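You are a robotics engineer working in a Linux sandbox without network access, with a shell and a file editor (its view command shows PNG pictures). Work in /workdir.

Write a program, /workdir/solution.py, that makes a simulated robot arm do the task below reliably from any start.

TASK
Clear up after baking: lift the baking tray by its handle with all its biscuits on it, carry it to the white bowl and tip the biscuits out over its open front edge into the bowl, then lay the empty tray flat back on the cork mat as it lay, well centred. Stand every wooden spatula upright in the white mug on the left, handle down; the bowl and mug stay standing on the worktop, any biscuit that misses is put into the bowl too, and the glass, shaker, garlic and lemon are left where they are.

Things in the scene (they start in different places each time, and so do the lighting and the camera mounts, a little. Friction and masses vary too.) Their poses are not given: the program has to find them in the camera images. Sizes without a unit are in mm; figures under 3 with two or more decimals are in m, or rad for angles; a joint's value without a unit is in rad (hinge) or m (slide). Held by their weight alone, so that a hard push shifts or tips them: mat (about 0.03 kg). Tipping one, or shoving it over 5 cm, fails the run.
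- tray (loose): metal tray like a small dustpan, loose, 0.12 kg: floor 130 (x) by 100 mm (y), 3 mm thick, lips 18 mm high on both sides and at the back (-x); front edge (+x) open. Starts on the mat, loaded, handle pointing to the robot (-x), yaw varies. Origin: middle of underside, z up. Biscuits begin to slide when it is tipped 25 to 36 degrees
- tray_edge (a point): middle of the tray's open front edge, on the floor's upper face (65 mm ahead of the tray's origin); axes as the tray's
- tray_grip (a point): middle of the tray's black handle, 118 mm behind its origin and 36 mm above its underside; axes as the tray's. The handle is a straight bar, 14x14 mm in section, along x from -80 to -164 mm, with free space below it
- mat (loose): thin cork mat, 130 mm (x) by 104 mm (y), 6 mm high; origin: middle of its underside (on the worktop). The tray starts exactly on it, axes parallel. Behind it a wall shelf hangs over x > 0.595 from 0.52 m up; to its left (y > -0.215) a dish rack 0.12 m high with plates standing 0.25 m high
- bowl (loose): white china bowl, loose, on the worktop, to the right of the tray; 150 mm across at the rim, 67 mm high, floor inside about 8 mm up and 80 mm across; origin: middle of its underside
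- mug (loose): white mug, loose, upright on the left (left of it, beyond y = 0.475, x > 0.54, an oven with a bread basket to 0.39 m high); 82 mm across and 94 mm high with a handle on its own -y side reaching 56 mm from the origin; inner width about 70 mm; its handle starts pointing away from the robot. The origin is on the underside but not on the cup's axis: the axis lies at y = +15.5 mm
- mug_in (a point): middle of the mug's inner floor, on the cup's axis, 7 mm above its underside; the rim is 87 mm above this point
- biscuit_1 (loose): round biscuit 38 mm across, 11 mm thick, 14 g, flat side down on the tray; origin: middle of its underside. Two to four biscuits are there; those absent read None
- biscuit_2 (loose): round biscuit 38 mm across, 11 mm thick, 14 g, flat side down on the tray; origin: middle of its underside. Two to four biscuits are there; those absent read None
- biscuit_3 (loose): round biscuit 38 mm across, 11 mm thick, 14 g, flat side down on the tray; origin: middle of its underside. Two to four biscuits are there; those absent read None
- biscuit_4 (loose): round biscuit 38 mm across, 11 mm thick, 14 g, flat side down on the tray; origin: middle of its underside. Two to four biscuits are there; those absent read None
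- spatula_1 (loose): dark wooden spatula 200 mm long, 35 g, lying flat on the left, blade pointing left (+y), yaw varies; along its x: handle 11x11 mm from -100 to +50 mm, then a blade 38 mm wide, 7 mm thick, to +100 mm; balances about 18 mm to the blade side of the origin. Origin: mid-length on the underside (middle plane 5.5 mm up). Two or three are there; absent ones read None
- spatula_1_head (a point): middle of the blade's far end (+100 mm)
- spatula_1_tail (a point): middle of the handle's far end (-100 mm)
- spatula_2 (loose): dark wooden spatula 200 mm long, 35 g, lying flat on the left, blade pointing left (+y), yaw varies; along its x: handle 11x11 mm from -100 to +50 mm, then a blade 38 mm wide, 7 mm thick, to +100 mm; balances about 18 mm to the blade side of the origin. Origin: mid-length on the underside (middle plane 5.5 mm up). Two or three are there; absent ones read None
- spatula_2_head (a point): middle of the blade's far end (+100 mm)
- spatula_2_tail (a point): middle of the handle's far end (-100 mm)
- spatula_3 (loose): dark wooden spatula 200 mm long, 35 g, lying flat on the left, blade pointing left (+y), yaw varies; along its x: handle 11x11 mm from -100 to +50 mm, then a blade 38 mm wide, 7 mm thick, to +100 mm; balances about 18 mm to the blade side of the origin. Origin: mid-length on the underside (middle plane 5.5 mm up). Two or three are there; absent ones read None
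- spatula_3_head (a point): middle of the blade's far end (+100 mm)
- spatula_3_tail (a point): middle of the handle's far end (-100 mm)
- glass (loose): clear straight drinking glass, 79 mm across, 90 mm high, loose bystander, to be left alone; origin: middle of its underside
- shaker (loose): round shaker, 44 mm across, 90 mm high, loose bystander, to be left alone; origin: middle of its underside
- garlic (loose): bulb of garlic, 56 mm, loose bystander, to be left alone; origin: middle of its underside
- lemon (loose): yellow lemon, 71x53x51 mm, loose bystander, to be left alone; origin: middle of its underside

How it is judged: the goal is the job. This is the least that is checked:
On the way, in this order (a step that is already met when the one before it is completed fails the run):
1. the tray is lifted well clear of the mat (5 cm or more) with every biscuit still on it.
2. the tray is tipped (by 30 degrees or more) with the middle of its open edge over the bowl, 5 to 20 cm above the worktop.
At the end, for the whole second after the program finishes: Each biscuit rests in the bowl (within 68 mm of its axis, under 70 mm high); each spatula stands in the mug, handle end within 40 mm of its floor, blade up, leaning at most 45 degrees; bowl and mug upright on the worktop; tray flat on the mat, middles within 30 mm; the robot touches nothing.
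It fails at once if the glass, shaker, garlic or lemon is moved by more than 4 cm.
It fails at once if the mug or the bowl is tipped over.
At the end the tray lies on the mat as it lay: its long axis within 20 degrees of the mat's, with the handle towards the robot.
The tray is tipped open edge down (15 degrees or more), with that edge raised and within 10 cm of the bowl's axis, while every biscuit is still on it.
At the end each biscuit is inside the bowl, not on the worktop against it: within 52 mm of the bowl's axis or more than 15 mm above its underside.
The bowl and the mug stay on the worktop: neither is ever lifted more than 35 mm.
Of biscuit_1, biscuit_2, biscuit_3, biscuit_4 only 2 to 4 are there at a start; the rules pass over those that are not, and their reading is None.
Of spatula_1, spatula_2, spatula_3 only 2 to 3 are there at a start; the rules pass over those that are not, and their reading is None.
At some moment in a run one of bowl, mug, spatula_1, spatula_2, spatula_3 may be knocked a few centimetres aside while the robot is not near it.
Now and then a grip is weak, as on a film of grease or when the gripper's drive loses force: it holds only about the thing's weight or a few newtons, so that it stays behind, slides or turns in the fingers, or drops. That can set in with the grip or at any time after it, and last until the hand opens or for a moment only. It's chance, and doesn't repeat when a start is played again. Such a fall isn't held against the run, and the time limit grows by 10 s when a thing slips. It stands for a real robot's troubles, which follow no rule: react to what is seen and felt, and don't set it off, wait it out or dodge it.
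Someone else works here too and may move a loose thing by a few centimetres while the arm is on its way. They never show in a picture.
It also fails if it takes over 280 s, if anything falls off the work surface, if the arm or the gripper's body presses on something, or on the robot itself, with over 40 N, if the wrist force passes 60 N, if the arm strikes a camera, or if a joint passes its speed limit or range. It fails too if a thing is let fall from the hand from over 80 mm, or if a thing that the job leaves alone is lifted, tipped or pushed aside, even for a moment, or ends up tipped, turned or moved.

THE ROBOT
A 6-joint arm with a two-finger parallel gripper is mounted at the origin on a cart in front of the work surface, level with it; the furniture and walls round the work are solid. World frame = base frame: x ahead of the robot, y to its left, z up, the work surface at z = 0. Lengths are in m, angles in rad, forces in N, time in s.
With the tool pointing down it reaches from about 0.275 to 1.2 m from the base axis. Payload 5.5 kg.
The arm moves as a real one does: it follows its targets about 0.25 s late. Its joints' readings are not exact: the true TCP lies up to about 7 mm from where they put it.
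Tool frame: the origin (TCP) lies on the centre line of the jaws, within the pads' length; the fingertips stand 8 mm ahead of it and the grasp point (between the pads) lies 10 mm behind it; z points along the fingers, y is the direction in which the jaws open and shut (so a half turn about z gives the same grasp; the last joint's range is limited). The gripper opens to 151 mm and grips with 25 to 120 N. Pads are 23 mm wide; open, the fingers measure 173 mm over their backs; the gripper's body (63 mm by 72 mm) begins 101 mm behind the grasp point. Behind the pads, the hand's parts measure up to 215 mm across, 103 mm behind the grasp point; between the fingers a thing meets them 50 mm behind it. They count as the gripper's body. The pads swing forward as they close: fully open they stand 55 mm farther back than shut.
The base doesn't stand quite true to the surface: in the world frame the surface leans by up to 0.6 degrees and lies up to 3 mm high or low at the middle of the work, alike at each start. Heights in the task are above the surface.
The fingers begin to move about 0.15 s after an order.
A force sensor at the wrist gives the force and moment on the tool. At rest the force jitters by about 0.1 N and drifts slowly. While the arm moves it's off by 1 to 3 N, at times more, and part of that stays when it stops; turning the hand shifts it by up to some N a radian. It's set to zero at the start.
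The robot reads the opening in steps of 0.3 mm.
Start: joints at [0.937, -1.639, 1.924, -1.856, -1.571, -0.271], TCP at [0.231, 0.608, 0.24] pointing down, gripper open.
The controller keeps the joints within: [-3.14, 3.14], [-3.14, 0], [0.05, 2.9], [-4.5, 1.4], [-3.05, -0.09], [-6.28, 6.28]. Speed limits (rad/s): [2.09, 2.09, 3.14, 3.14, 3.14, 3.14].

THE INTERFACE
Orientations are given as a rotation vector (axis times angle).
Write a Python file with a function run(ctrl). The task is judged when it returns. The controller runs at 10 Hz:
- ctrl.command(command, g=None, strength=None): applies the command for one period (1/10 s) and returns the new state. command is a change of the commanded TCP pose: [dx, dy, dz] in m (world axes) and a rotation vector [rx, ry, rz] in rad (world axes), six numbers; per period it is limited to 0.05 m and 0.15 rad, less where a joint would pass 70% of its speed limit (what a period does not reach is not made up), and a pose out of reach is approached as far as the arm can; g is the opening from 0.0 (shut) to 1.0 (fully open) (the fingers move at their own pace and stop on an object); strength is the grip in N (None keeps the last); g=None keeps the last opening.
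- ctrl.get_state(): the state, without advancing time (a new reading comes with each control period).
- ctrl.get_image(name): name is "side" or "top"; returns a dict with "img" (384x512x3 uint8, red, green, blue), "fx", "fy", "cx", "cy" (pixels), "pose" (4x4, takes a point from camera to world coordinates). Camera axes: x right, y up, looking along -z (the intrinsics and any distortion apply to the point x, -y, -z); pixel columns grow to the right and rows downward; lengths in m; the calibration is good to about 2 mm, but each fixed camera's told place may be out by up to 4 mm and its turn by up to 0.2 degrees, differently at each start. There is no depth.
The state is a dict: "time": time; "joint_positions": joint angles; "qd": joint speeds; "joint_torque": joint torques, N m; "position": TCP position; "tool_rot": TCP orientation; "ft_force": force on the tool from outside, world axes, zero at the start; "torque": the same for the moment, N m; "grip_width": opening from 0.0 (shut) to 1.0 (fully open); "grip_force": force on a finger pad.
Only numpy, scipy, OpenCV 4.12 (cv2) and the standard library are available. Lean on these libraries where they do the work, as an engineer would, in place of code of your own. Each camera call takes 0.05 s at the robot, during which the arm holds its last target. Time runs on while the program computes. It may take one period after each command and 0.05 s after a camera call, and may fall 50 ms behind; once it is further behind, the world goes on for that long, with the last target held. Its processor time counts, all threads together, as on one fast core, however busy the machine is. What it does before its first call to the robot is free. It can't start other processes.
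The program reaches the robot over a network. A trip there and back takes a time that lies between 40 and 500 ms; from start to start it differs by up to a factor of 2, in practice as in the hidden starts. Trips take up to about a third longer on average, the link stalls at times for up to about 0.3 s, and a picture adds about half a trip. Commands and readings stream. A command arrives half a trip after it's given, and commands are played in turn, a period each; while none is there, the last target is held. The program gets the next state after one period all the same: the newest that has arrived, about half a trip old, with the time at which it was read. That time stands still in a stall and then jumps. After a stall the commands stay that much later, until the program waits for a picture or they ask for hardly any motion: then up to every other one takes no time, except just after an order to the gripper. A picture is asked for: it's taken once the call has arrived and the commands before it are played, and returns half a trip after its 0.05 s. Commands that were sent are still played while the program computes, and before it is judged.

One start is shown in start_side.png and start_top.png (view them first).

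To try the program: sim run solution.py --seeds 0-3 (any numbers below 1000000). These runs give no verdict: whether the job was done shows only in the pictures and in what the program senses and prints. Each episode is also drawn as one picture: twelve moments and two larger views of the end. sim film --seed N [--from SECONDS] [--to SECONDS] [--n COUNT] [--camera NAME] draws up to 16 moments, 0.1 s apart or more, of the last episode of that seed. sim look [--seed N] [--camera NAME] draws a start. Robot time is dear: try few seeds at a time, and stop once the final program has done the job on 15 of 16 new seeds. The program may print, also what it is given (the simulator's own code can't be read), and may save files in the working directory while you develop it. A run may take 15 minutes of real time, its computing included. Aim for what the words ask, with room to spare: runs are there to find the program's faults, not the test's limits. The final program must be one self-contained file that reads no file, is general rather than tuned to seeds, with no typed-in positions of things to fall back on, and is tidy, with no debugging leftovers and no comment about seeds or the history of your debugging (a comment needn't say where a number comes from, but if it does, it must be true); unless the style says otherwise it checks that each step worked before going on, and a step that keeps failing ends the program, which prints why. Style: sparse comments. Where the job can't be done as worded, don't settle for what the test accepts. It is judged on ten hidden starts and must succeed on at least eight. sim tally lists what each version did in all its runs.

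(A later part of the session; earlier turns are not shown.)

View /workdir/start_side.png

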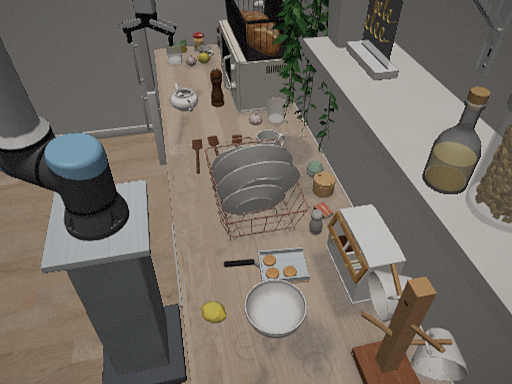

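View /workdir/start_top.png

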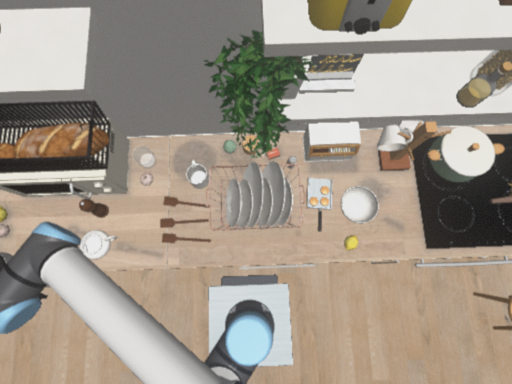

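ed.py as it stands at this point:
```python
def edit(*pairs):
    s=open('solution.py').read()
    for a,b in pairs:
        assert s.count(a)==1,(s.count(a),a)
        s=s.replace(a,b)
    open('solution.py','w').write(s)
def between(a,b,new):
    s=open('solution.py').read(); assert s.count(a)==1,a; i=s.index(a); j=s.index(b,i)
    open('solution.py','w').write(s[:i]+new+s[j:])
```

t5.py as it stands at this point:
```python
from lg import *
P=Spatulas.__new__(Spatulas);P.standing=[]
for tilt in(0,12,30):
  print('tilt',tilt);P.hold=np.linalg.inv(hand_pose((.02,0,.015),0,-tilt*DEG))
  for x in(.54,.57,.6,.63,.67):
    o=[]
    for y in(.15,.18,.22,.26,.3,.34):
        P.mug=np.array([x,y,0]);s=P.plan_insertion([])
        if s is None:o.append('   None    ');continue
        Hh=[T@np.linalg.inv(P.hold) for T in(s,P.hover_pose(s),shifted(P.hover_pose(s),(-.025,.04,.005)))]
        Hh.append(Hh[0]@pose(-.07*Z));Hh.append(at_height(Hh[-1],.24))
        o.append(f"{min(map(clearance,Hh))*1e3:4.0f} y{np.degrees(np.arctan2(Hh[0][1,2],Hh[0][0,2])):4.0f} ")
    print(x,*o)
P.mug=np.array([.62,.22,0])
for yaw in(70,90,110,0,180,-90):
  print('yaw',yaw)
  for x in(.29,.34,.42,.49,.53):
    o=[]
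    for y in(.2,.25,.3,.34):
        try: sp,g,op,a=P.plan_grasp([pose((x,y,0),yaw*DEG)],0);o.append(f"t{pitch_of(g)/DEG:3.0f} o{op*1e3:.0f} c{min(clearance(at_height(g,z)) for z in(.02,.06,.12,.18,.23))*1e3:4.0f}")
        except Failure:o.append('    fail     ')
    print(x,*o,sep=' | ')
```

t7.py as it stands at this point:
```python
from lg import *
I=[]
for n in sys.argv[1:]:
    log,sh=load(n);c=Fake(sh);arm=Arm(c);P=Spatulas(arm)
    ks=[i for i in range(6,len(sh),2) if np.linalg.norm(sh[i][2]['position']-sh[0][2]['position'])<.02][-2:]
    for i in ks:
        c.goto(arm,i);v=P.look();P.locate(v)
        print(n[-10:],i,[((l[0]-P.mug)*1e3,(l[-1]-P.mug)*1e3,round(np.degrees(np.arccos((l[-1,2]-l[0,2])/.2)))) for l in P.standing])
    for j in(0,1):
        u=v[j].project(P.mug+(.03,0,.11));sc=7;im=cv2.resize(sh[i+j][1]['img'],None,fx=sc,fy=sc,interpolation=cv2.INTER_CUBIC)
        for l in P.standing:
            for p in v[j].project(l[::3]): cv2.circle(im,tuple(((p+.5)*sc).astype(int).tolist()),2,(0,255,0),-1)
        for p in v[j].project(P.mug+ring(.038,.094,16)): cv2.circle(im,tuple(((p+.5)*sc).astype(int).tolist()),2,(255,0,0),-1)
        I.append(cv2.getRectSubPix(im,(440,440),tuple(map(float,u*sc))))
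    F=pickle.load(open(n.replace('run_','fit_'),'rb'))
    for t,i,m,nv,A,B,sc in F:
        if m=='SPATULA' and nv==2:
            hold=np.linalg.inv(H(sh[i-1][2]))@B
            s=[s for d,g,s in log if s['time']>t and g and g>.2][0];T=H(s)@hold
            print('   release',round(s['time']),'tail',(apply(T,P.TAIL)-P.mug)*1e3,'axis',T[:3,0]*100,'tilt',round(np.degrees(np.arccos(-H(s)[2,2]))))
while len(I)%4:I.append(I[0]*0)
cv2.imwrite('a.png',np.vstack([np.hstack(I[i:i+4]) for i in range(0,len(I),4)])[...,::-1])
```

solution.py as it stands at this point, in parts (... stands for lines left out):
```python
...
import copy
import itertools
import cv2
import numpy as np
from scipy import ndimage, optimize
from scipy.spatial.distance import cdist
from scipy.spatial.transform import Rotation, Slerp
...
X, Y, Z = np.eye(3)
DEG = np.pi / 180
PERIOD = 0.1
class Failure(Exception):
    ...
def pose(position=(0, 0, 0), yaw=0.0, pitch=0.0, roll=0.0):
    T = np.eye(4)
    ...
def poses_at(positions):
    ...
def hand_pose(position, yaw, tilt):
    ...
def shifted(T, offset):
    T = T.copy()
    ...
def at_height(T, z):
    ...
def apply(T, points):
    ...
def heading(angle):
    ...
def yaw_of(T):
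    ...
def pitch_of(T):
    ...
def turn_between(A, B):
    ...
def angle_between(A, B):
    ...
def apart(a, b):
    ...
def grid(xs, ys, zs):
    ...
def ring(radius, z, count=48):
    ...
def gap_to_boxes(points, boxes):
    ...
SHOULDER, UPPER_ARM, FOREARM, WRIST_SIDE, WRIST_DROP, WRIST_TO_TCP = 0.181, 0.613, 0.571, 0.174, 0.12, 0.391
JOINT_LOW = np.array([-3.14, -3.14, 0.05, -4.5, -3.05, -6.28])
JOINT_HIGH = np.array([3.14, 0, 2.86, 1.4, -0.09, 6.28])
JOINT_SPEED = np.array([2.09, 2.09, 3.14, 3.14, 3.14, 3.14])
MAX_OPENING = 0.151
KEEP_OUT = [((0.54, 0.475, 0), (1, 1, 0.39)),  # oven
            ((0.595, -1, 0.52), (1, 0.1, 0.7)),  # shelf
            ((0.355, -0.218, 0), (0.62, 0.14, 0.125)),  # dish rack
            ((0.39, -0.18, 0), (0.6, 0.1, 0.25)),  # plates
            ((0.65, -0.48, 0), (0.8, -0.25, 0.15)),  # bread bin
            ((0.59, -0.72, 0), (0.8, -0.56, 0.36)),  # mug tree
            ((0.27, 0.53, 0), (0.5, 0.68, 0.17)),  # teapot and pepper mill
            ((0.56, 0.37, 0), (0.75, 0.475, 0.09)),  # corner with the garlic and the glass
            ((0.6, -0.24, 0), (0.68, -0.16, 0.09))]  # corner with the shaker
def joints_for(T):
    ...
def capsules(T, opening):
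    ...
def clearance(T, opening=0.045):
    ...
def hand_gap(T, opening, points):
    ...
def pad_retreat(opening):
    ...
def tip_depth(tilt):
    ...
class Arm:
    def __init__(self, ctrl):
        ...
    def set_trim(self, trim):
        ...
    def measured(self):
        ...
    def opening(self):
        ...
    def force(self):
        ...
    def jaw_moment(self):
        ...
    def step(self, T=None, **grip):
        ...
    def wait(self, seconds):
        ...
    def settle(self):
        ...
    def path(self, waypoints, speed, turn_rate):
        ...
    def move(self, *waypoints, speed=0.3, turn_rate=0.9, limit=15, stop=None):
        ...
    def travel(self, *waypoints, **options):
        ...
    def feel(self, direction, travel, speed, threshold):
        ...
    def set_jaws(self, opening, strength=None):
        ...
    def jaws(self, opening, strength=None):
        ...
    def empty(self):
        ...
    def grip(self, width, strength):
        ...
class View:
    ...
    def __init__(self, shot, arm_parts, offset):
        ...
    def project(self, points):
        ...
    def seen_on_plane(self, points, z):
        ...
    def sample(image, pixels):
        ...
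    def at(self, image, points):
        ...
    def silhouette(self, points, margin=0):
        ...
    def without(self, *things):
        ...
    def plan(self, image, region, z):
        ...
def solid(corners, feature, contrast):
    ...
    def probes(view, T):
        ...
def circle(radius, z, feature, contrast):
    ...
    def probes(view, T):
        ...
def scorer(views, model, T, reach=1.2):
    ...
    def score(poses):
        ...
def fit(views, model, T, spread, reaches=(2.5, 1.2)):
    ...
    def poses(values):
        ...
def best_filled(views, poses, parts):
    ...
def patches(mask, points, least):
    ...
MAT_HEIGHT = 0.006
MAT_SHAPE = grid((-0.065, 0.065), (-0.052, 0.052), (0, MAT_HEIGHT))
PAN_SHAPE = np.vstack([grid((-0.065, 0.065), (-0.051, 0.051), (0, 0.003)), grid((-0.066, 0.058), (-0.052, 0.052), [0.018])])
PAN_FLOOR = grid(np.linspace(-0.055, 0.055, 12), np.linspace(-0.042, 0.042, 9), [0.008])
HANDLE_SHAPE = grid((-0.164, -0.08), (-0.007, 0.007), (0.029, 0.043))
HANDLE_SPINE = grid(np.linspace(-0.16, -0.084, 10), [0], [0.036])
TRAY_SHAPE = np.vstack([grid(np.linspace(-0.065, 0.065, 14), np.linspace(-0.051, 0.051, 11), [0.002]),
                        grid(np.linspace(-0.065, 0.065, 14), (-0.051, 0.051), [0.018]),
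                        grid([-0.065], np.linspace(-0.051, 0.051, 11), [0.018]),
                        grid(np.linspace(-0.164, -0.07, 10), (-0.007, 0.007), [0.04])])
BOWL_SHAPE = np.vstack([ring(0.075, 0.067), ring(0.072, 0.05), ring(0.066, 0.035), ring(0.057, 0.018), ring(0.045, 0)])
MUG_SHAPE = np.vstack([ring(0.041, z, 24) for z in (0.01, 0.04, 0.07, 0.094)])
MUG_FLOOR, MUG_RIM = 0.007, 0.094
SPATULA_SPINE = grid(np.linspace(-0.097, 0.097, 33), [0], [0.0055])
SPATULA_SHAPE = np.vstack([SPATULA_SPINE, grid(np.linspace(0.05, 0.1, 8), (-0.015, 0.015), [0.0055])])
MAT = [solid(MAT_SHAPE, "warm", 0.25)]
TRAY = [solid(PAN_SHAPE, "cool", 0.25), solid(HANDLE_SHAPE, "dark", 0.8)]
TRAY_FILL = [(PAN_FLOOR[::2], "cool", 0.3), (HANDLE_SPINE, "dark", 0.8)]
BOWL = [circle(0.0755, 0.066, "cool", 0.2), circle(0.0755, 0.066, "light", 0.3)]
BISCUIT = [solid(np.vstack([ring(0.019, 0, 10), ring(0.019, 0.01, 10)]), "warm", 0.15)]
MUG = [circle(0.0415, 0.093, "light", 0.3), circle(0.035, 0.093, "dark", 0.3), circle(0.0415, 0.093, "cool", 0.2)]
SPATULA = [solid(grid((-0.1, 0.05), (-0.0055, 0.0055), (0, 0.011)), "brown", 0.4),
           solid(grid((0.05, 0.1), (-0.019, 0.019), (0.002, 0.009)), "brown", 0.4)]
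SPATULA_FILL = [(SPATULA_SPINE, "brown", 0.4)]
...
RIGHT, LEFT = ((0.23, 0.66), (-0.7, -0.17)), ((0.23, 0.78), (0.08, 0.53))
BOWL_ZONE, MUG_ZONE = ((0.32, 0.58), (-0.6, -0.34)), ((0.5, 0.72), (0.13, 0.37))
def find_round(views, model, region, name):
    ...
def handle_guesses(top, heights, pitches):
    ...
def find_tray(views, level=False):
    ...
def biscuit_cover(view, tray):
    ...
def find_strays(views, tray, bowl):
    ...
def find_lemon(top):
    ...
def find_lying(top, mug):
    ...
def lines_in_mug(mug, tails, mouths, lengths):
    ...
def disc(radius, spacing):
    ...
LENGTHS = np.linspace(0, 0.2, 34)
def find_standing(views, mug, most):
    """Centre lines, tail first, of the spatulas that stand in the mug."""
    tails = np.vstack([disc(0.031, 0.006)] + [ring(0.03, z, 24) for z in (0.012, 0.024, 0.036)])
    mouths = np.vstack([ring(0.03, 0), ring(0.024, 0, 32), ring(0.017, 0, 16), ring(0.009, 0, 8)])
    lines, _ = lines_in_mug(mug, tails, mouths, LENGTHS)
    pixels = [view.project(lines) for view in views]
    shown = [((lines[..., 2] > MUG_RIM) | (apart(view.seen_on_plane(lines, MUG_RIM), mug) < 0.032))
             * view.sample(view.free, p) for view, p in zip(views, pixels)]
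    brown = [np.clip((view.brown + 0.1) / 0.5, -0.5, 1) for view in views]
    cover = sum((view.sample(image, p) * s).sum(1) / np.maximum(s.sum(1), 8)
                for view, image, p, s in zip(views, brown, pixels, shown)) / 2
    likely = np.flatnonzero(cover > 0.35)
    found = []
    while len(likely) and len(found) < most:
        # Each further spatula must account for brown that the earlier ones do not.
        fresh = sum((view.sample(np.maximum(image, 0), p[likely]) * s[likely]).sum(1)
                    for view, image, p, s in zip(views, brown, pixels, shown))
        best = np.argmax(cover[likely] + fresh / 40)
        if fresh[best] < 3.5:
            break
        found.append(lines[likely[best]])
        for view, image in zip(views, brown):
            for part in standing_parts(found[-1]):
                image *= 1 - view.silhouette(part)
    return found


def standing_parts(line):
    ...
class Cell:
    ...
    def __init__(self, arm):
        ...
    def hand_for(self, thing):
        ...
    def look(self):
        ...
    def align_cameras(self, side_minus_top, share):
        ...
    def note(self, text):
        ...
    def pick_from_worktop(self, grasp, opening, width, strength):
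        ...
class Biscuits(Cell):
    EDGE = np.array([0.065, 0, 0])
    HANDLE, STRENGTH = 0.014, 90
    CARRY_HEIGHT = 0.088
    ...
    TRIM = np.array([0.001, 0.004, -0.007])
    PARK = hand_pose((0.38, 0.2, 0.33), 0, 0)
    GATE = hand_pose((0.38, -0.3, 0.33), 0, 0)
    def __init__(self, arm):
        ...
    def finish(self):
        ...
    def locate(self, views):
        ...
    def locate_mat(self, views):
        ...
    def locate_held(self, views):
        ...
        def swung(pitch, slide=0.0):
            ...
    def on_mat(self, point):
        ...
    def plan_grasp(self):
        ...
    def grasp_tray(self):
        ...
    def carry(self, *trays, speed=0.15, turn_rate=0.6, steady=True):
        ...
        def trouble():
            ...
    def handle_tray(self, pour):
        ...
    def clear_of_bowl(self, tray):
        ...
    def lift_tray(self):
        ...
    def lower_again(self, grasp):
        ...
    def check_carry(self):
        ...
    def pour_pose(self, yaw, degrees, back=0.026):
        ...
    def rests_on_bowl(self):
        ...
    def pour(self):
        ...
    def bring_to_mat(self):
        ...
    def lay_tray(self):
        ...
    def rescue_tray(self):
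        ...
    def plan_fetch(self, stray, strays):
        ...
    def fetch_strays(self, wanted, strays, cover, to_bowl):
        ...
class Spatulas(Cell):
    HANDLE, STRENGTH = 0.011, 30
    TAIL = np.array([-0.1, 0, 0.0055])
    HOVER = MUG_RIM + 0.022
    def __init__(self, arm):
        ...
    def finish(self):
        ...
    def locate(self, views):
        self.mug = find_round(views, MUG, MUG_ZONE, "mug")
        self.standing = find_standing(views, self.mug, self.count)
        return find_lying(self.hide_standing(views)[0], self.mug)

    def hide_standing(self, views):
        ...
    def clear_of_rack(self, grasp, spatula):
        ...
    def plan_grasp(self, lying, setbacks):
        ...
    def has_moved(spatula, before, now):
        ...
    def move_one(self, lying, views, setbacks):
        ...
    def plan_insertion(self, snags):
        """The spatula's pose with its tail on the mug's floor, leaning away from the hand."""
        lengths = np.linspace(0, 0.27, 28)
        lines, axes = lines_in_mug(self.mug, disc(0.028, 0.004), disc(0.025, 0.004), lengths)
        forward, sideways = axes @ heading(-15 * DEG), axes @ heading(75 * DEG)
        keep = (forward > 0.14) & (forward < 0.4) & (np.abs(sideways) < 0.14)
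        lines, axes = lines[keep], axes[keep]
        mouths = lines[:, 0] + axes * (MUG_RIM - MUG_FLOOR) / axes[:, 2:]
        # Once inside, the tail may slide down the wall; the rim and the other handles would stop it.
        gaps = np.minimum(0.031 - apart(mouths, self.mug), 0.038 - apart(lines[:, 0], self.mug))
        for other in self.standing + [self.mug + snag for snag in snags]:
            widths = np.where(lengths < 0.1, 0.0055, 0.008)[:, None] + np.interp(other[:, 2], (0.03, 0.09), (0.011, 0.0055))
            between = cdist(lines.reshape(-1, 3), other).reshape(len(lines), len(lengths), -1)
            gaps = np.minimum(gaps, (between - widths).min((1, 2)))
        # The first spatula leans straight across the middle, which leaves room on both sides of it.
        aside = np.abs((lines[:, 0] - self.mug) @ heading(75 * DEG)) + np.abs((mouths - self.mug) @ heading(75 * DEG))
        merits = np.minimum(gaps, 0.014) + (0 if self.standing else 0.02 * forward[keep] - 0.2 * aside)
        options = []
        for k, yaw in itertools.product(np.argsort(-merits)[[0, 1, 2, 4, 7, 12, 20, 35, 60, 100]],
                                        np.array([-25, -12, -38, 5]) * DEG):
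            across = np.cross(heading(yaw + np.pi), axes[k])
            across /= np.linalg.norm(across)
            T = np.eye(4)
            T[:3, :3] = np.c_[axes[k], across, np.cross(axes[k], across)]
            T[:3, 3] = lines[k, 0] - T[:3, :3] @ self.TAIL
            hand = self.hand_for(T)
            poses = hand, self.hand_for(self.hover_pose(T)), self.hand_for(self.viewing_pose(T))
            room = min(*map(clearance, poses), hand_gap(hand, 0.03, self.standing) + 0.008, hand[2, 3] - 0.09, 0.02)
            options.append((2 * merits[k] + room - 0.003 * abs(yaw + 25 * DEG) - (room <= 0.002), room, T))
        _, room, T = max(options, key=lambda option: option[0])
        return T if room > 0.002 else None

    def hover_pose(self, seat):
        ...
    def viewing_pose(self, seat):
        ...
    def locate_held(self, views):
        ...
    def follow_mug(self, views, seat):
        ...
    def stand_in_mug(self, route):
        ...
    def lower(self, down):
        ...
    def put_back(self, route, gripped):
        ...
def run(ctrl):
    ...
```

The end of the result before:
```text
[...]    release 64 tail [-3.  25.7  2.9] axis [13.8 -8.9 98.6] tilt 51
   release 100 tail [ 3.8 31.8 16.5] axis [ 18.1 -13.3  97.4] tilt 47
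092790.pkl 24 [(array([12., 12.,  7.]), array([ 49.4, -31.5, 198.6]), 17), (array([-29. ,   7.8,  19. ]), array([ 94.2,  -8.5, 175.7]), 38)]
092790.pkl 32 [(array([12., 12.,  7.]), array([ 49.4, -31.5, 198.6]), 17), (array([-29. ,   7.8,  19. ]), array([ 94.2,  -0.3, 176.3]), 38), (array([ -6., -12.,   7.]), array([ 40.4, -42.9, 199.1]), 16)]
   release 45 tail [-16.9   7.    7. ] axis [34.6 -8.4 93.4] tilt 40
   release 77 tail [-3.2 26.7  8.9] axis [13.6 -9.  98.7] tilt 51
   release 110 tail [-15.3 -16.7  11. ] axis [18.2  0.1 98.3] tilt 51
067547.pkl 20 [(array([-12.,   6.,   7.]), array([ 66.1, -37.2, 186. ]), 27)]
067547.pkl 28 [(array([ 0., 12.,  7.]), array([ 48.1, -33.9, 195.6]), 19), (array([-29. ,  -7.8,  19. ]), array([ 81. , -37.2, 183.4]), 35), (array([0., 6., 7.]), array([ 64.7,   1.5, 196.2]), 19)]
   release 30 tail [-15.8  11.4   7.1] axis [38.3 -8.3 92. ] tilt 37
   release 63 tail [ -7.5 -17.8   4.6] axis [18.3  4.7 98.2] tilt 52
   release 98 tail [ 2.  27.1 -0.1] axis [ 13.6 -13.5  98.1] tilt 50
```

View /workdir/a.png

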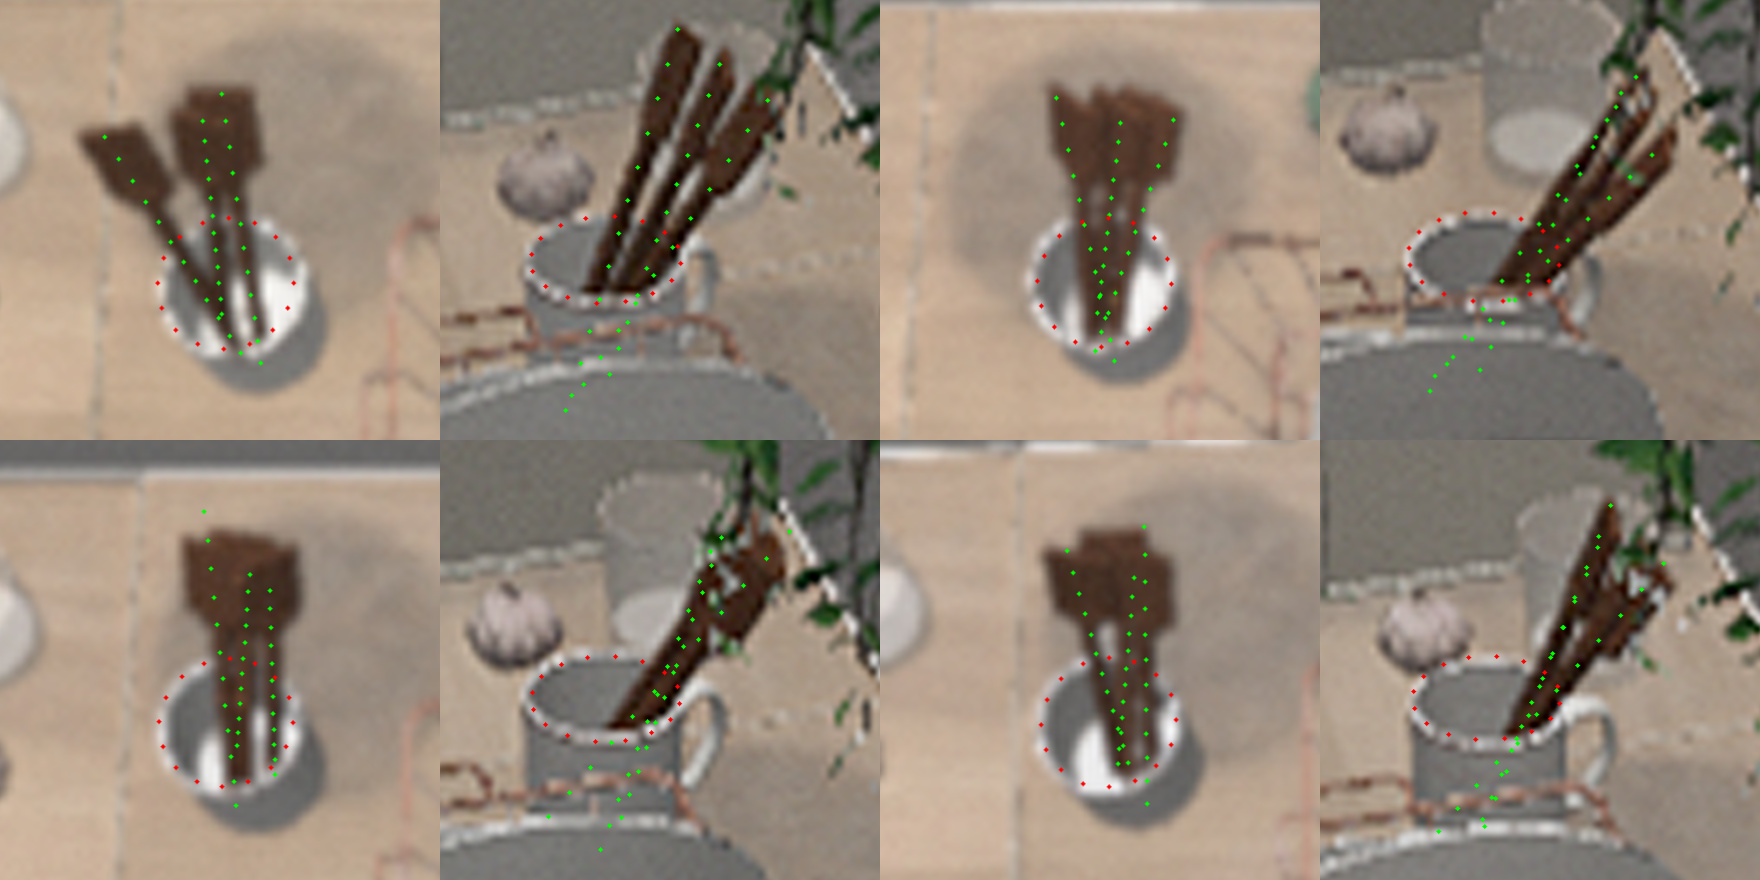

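```bash
cd /workdir; python3 - <<'E'
from ed import *
edit(("    lines, _ = lines_in_mug(mug, tails, mouths, LENGTHS)\n","    lines, axes = lines_in_mug(mug, tails, mouths, LENGTHS)\n"),
("    likely = np.flatnonzero(cover > 0.35)\n","""    likely = np.flatnonzero(cover > 0.35)
    past_ends = lines[likely][:, [0, -1]] + axes[likely, None] * [[-0.016], [0.014]]
    overrun = views[0].at(np.maximum(brown[0], 0), past_ends).sum(1)
"""),
("np.argmax(cover[likely] + fresh / 40)","np.argmax(cover[likely] + fresh / 40 - 0.25 * overrun)"),
("""        return find_lying(self.hide_standing(views)[0], self.mug)
""","""        lying = find_lying(self.hide_standing(views)[0], self.mug)
        del self.standing[max(self.count - len(lying), 1):]
        return lying
"""),
("hand[2, 3] - 0.09, 0.02)","hand[2, 3] - 0.112, 0.02)"),
("- (room <= 0.002), room, T))","- (room <= -0.01), room, T))"),
("return T if room > 0.002 else None","return T if room > -0.01 else None"),
)
E
python3 t5.py | head -12; python3 t7.py $(grep -o 'data/run.*' o) data/run_17992236* | grep -v release
```

View /workdir/a.png

```text
tilt 0
0.54   -8 y -42    10 y -42    43 y -27    61 y -27    36 y -27    22 y -27 
0.57   -8 y -42    10 y -42    43 y -27    59 y -27    32 y -27    22 y -27 
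0.6   -8 y -42    10 y -42    37 y -27    59 y -27    32 y -27     8 y -27 
0.63   -5 y -27    11 y -41    28 y -27    55 y -27    31 y -27    -6 y -27 
0.67    9 y -42    25 y -41    27 y -27    49 y -27    12 y -27    25 y -12 
tilt 12
0.54   -8 y -45    10 y -45    43 y -28    66 y -28    42 y -28    23 y -28 
0.57   -8 y -45    10 y -45    43 y -28    64 y -28    40 y -28    21 y -28 
0.6   -8 y -45    10 y -45    43 y -28    64 y -28    40 y -28     7 y -28 
0.63   -2 y -29    12 y -43    45 y -28    62 y -28    27 y -28    -8 y -28 
0.67   10 y -12    15 y -12    39 y -28    44 y -28     8 y -28    25 y -12 
134592.pkl 24 [(array([15., 26., 43.]), array([ 61.6, -27.2, 230.1]), 21), (array([-18.,   0.,   7.]), array([ 76.7, -15.7, 182.4]), 29)]
134592.pkl 36 [(array([-18.,   6.,   7.]), array([ 51.3,  48. , 189.8]), 24), (array([15., 26., 43.]), array([ 61.6, -27.2, 230.1]), 21), (array([-24.,  -6.,   7.]), array([ 80. ,  -9.5, 177.8]), 31)]
069432.pkl 20 [(array([-24.,   6.,   7.]), array([ 73.5, -35. , 176.7]), 32), (array([-18.,  12.,   7.]), array([ 77.9, -12. , 180.9]), 30)]
069432.pkl 28 [(array([-21.2,  21.2,  19. ]), array([ 73.3, -45. , 182.4]), 35), (array([-18.,  18.,   7.]), array([ 74.8,   4.8, 183.7]), 28), (array([-18.,  18.,   7.]), array([ 77.1, -17.7, 179.3]), 31)]
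092790.pkl 24 [(array([-12.,  12.,   7.]), array([ 71.5, -28.3, 184.2]), 28), (array([-30.,   0.,  19.]), array([ 76.2,   0. , 188.5]), 32)]
092790.pkl 32 [(array([-18.,  12.,   7.]), array([ 75.2, -27.2, 179.6]), 30), (array([-30.,   0.,  19.]), array([ 76.2,   0. , 188.5]), 32), (array([-26., -15.,  19.]), array([ 69.1, -40.5, 193.1]), 29)]
067547.pkl 20 [(array([-18.,   0.,   7.]), array([ 74.4, -23.2, 182.8]), 28), (array([-18.,   6.,   7.]), array([ 61. , -48.8, 182.3]), 29)]
067547.pkl 28 [(array([0., 6., 7.]), array([ 64.7,   1.5, 196.2]), 19), (array([-29. ,  -7.8,  19. ]), array([ 81. , -37.2, 183.4]), 35), (array([-18.,  12.,   7.]), array([ 75.2, -27.2, 179.6]), 30)]
625695.pkl 36 [(array([-30.,   6.,   7.]), array([ 80.4,  16.5, 173.4]), 34), (array([-18., -18.,   7.]), array([ 72.2, -11.8, 185.4]), 27)]
625695.pkl 38 [(array([-24.,   6.,   7.]), array([ 78. ,  16.8, 178.7]), 31), (array([-18., -18.,   7.]), array([ 72.2, -11.8, 185.4]), 27)]
638209.pkl 36 [(array([-24.,   6.,   7.]), array([ 78. ,  16.8, 178.7]), 31), (array([-12., -12.,   7.]), array([ 71.1, -10.9, 188.9]), 25)]
638209.pkl 38 [(array([-24.,   6.,   7.]), array([ 78. ,  16.8, 178.7]), 31), (array([-12., -12.,   7.]), array([ 71.1, -10.9, 188.9]), 25)]
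670720.pkl 36 [(array([-29. ,  -7.8,  31. ]), array([ 63.1, -50.9, 203.3]), 31), (array([-18.,  12.,   7.]), array([ 77.9,  -4.2, 181.8]), 29)]
670720.pkl 38 [(array([-29. ,  -7.8,  31. ]), array([ 63.1, -50.9, 203.3]), 31), (array([-12.,  12.,   7.]), array([ 74.3, -12.7, 185.7]), 27)]
693308.pkl 52 [(array([-30.,   0.,  43.]), array([106. ,  56.3, 178.4]), 47), (array([-29. ,   7.8,  19. ]), array([ 56.5, -59.3, 186.9]), 33), (array([-6., 18.,  7.]), array([ 69.2, -11.6, 190. ]), 24)]
693308.pkl 54 [(array([-30.,   0.,  31.]), array([ 96.8,  43.1, 179.5]), 42), (array([-30.,   0.,  31.]), array([ 61.7, -62.2, 197.5]), 34), (array([-6., 18.,  7.]), array([ 69.1, -19.6, 188.5]), 25)]
```

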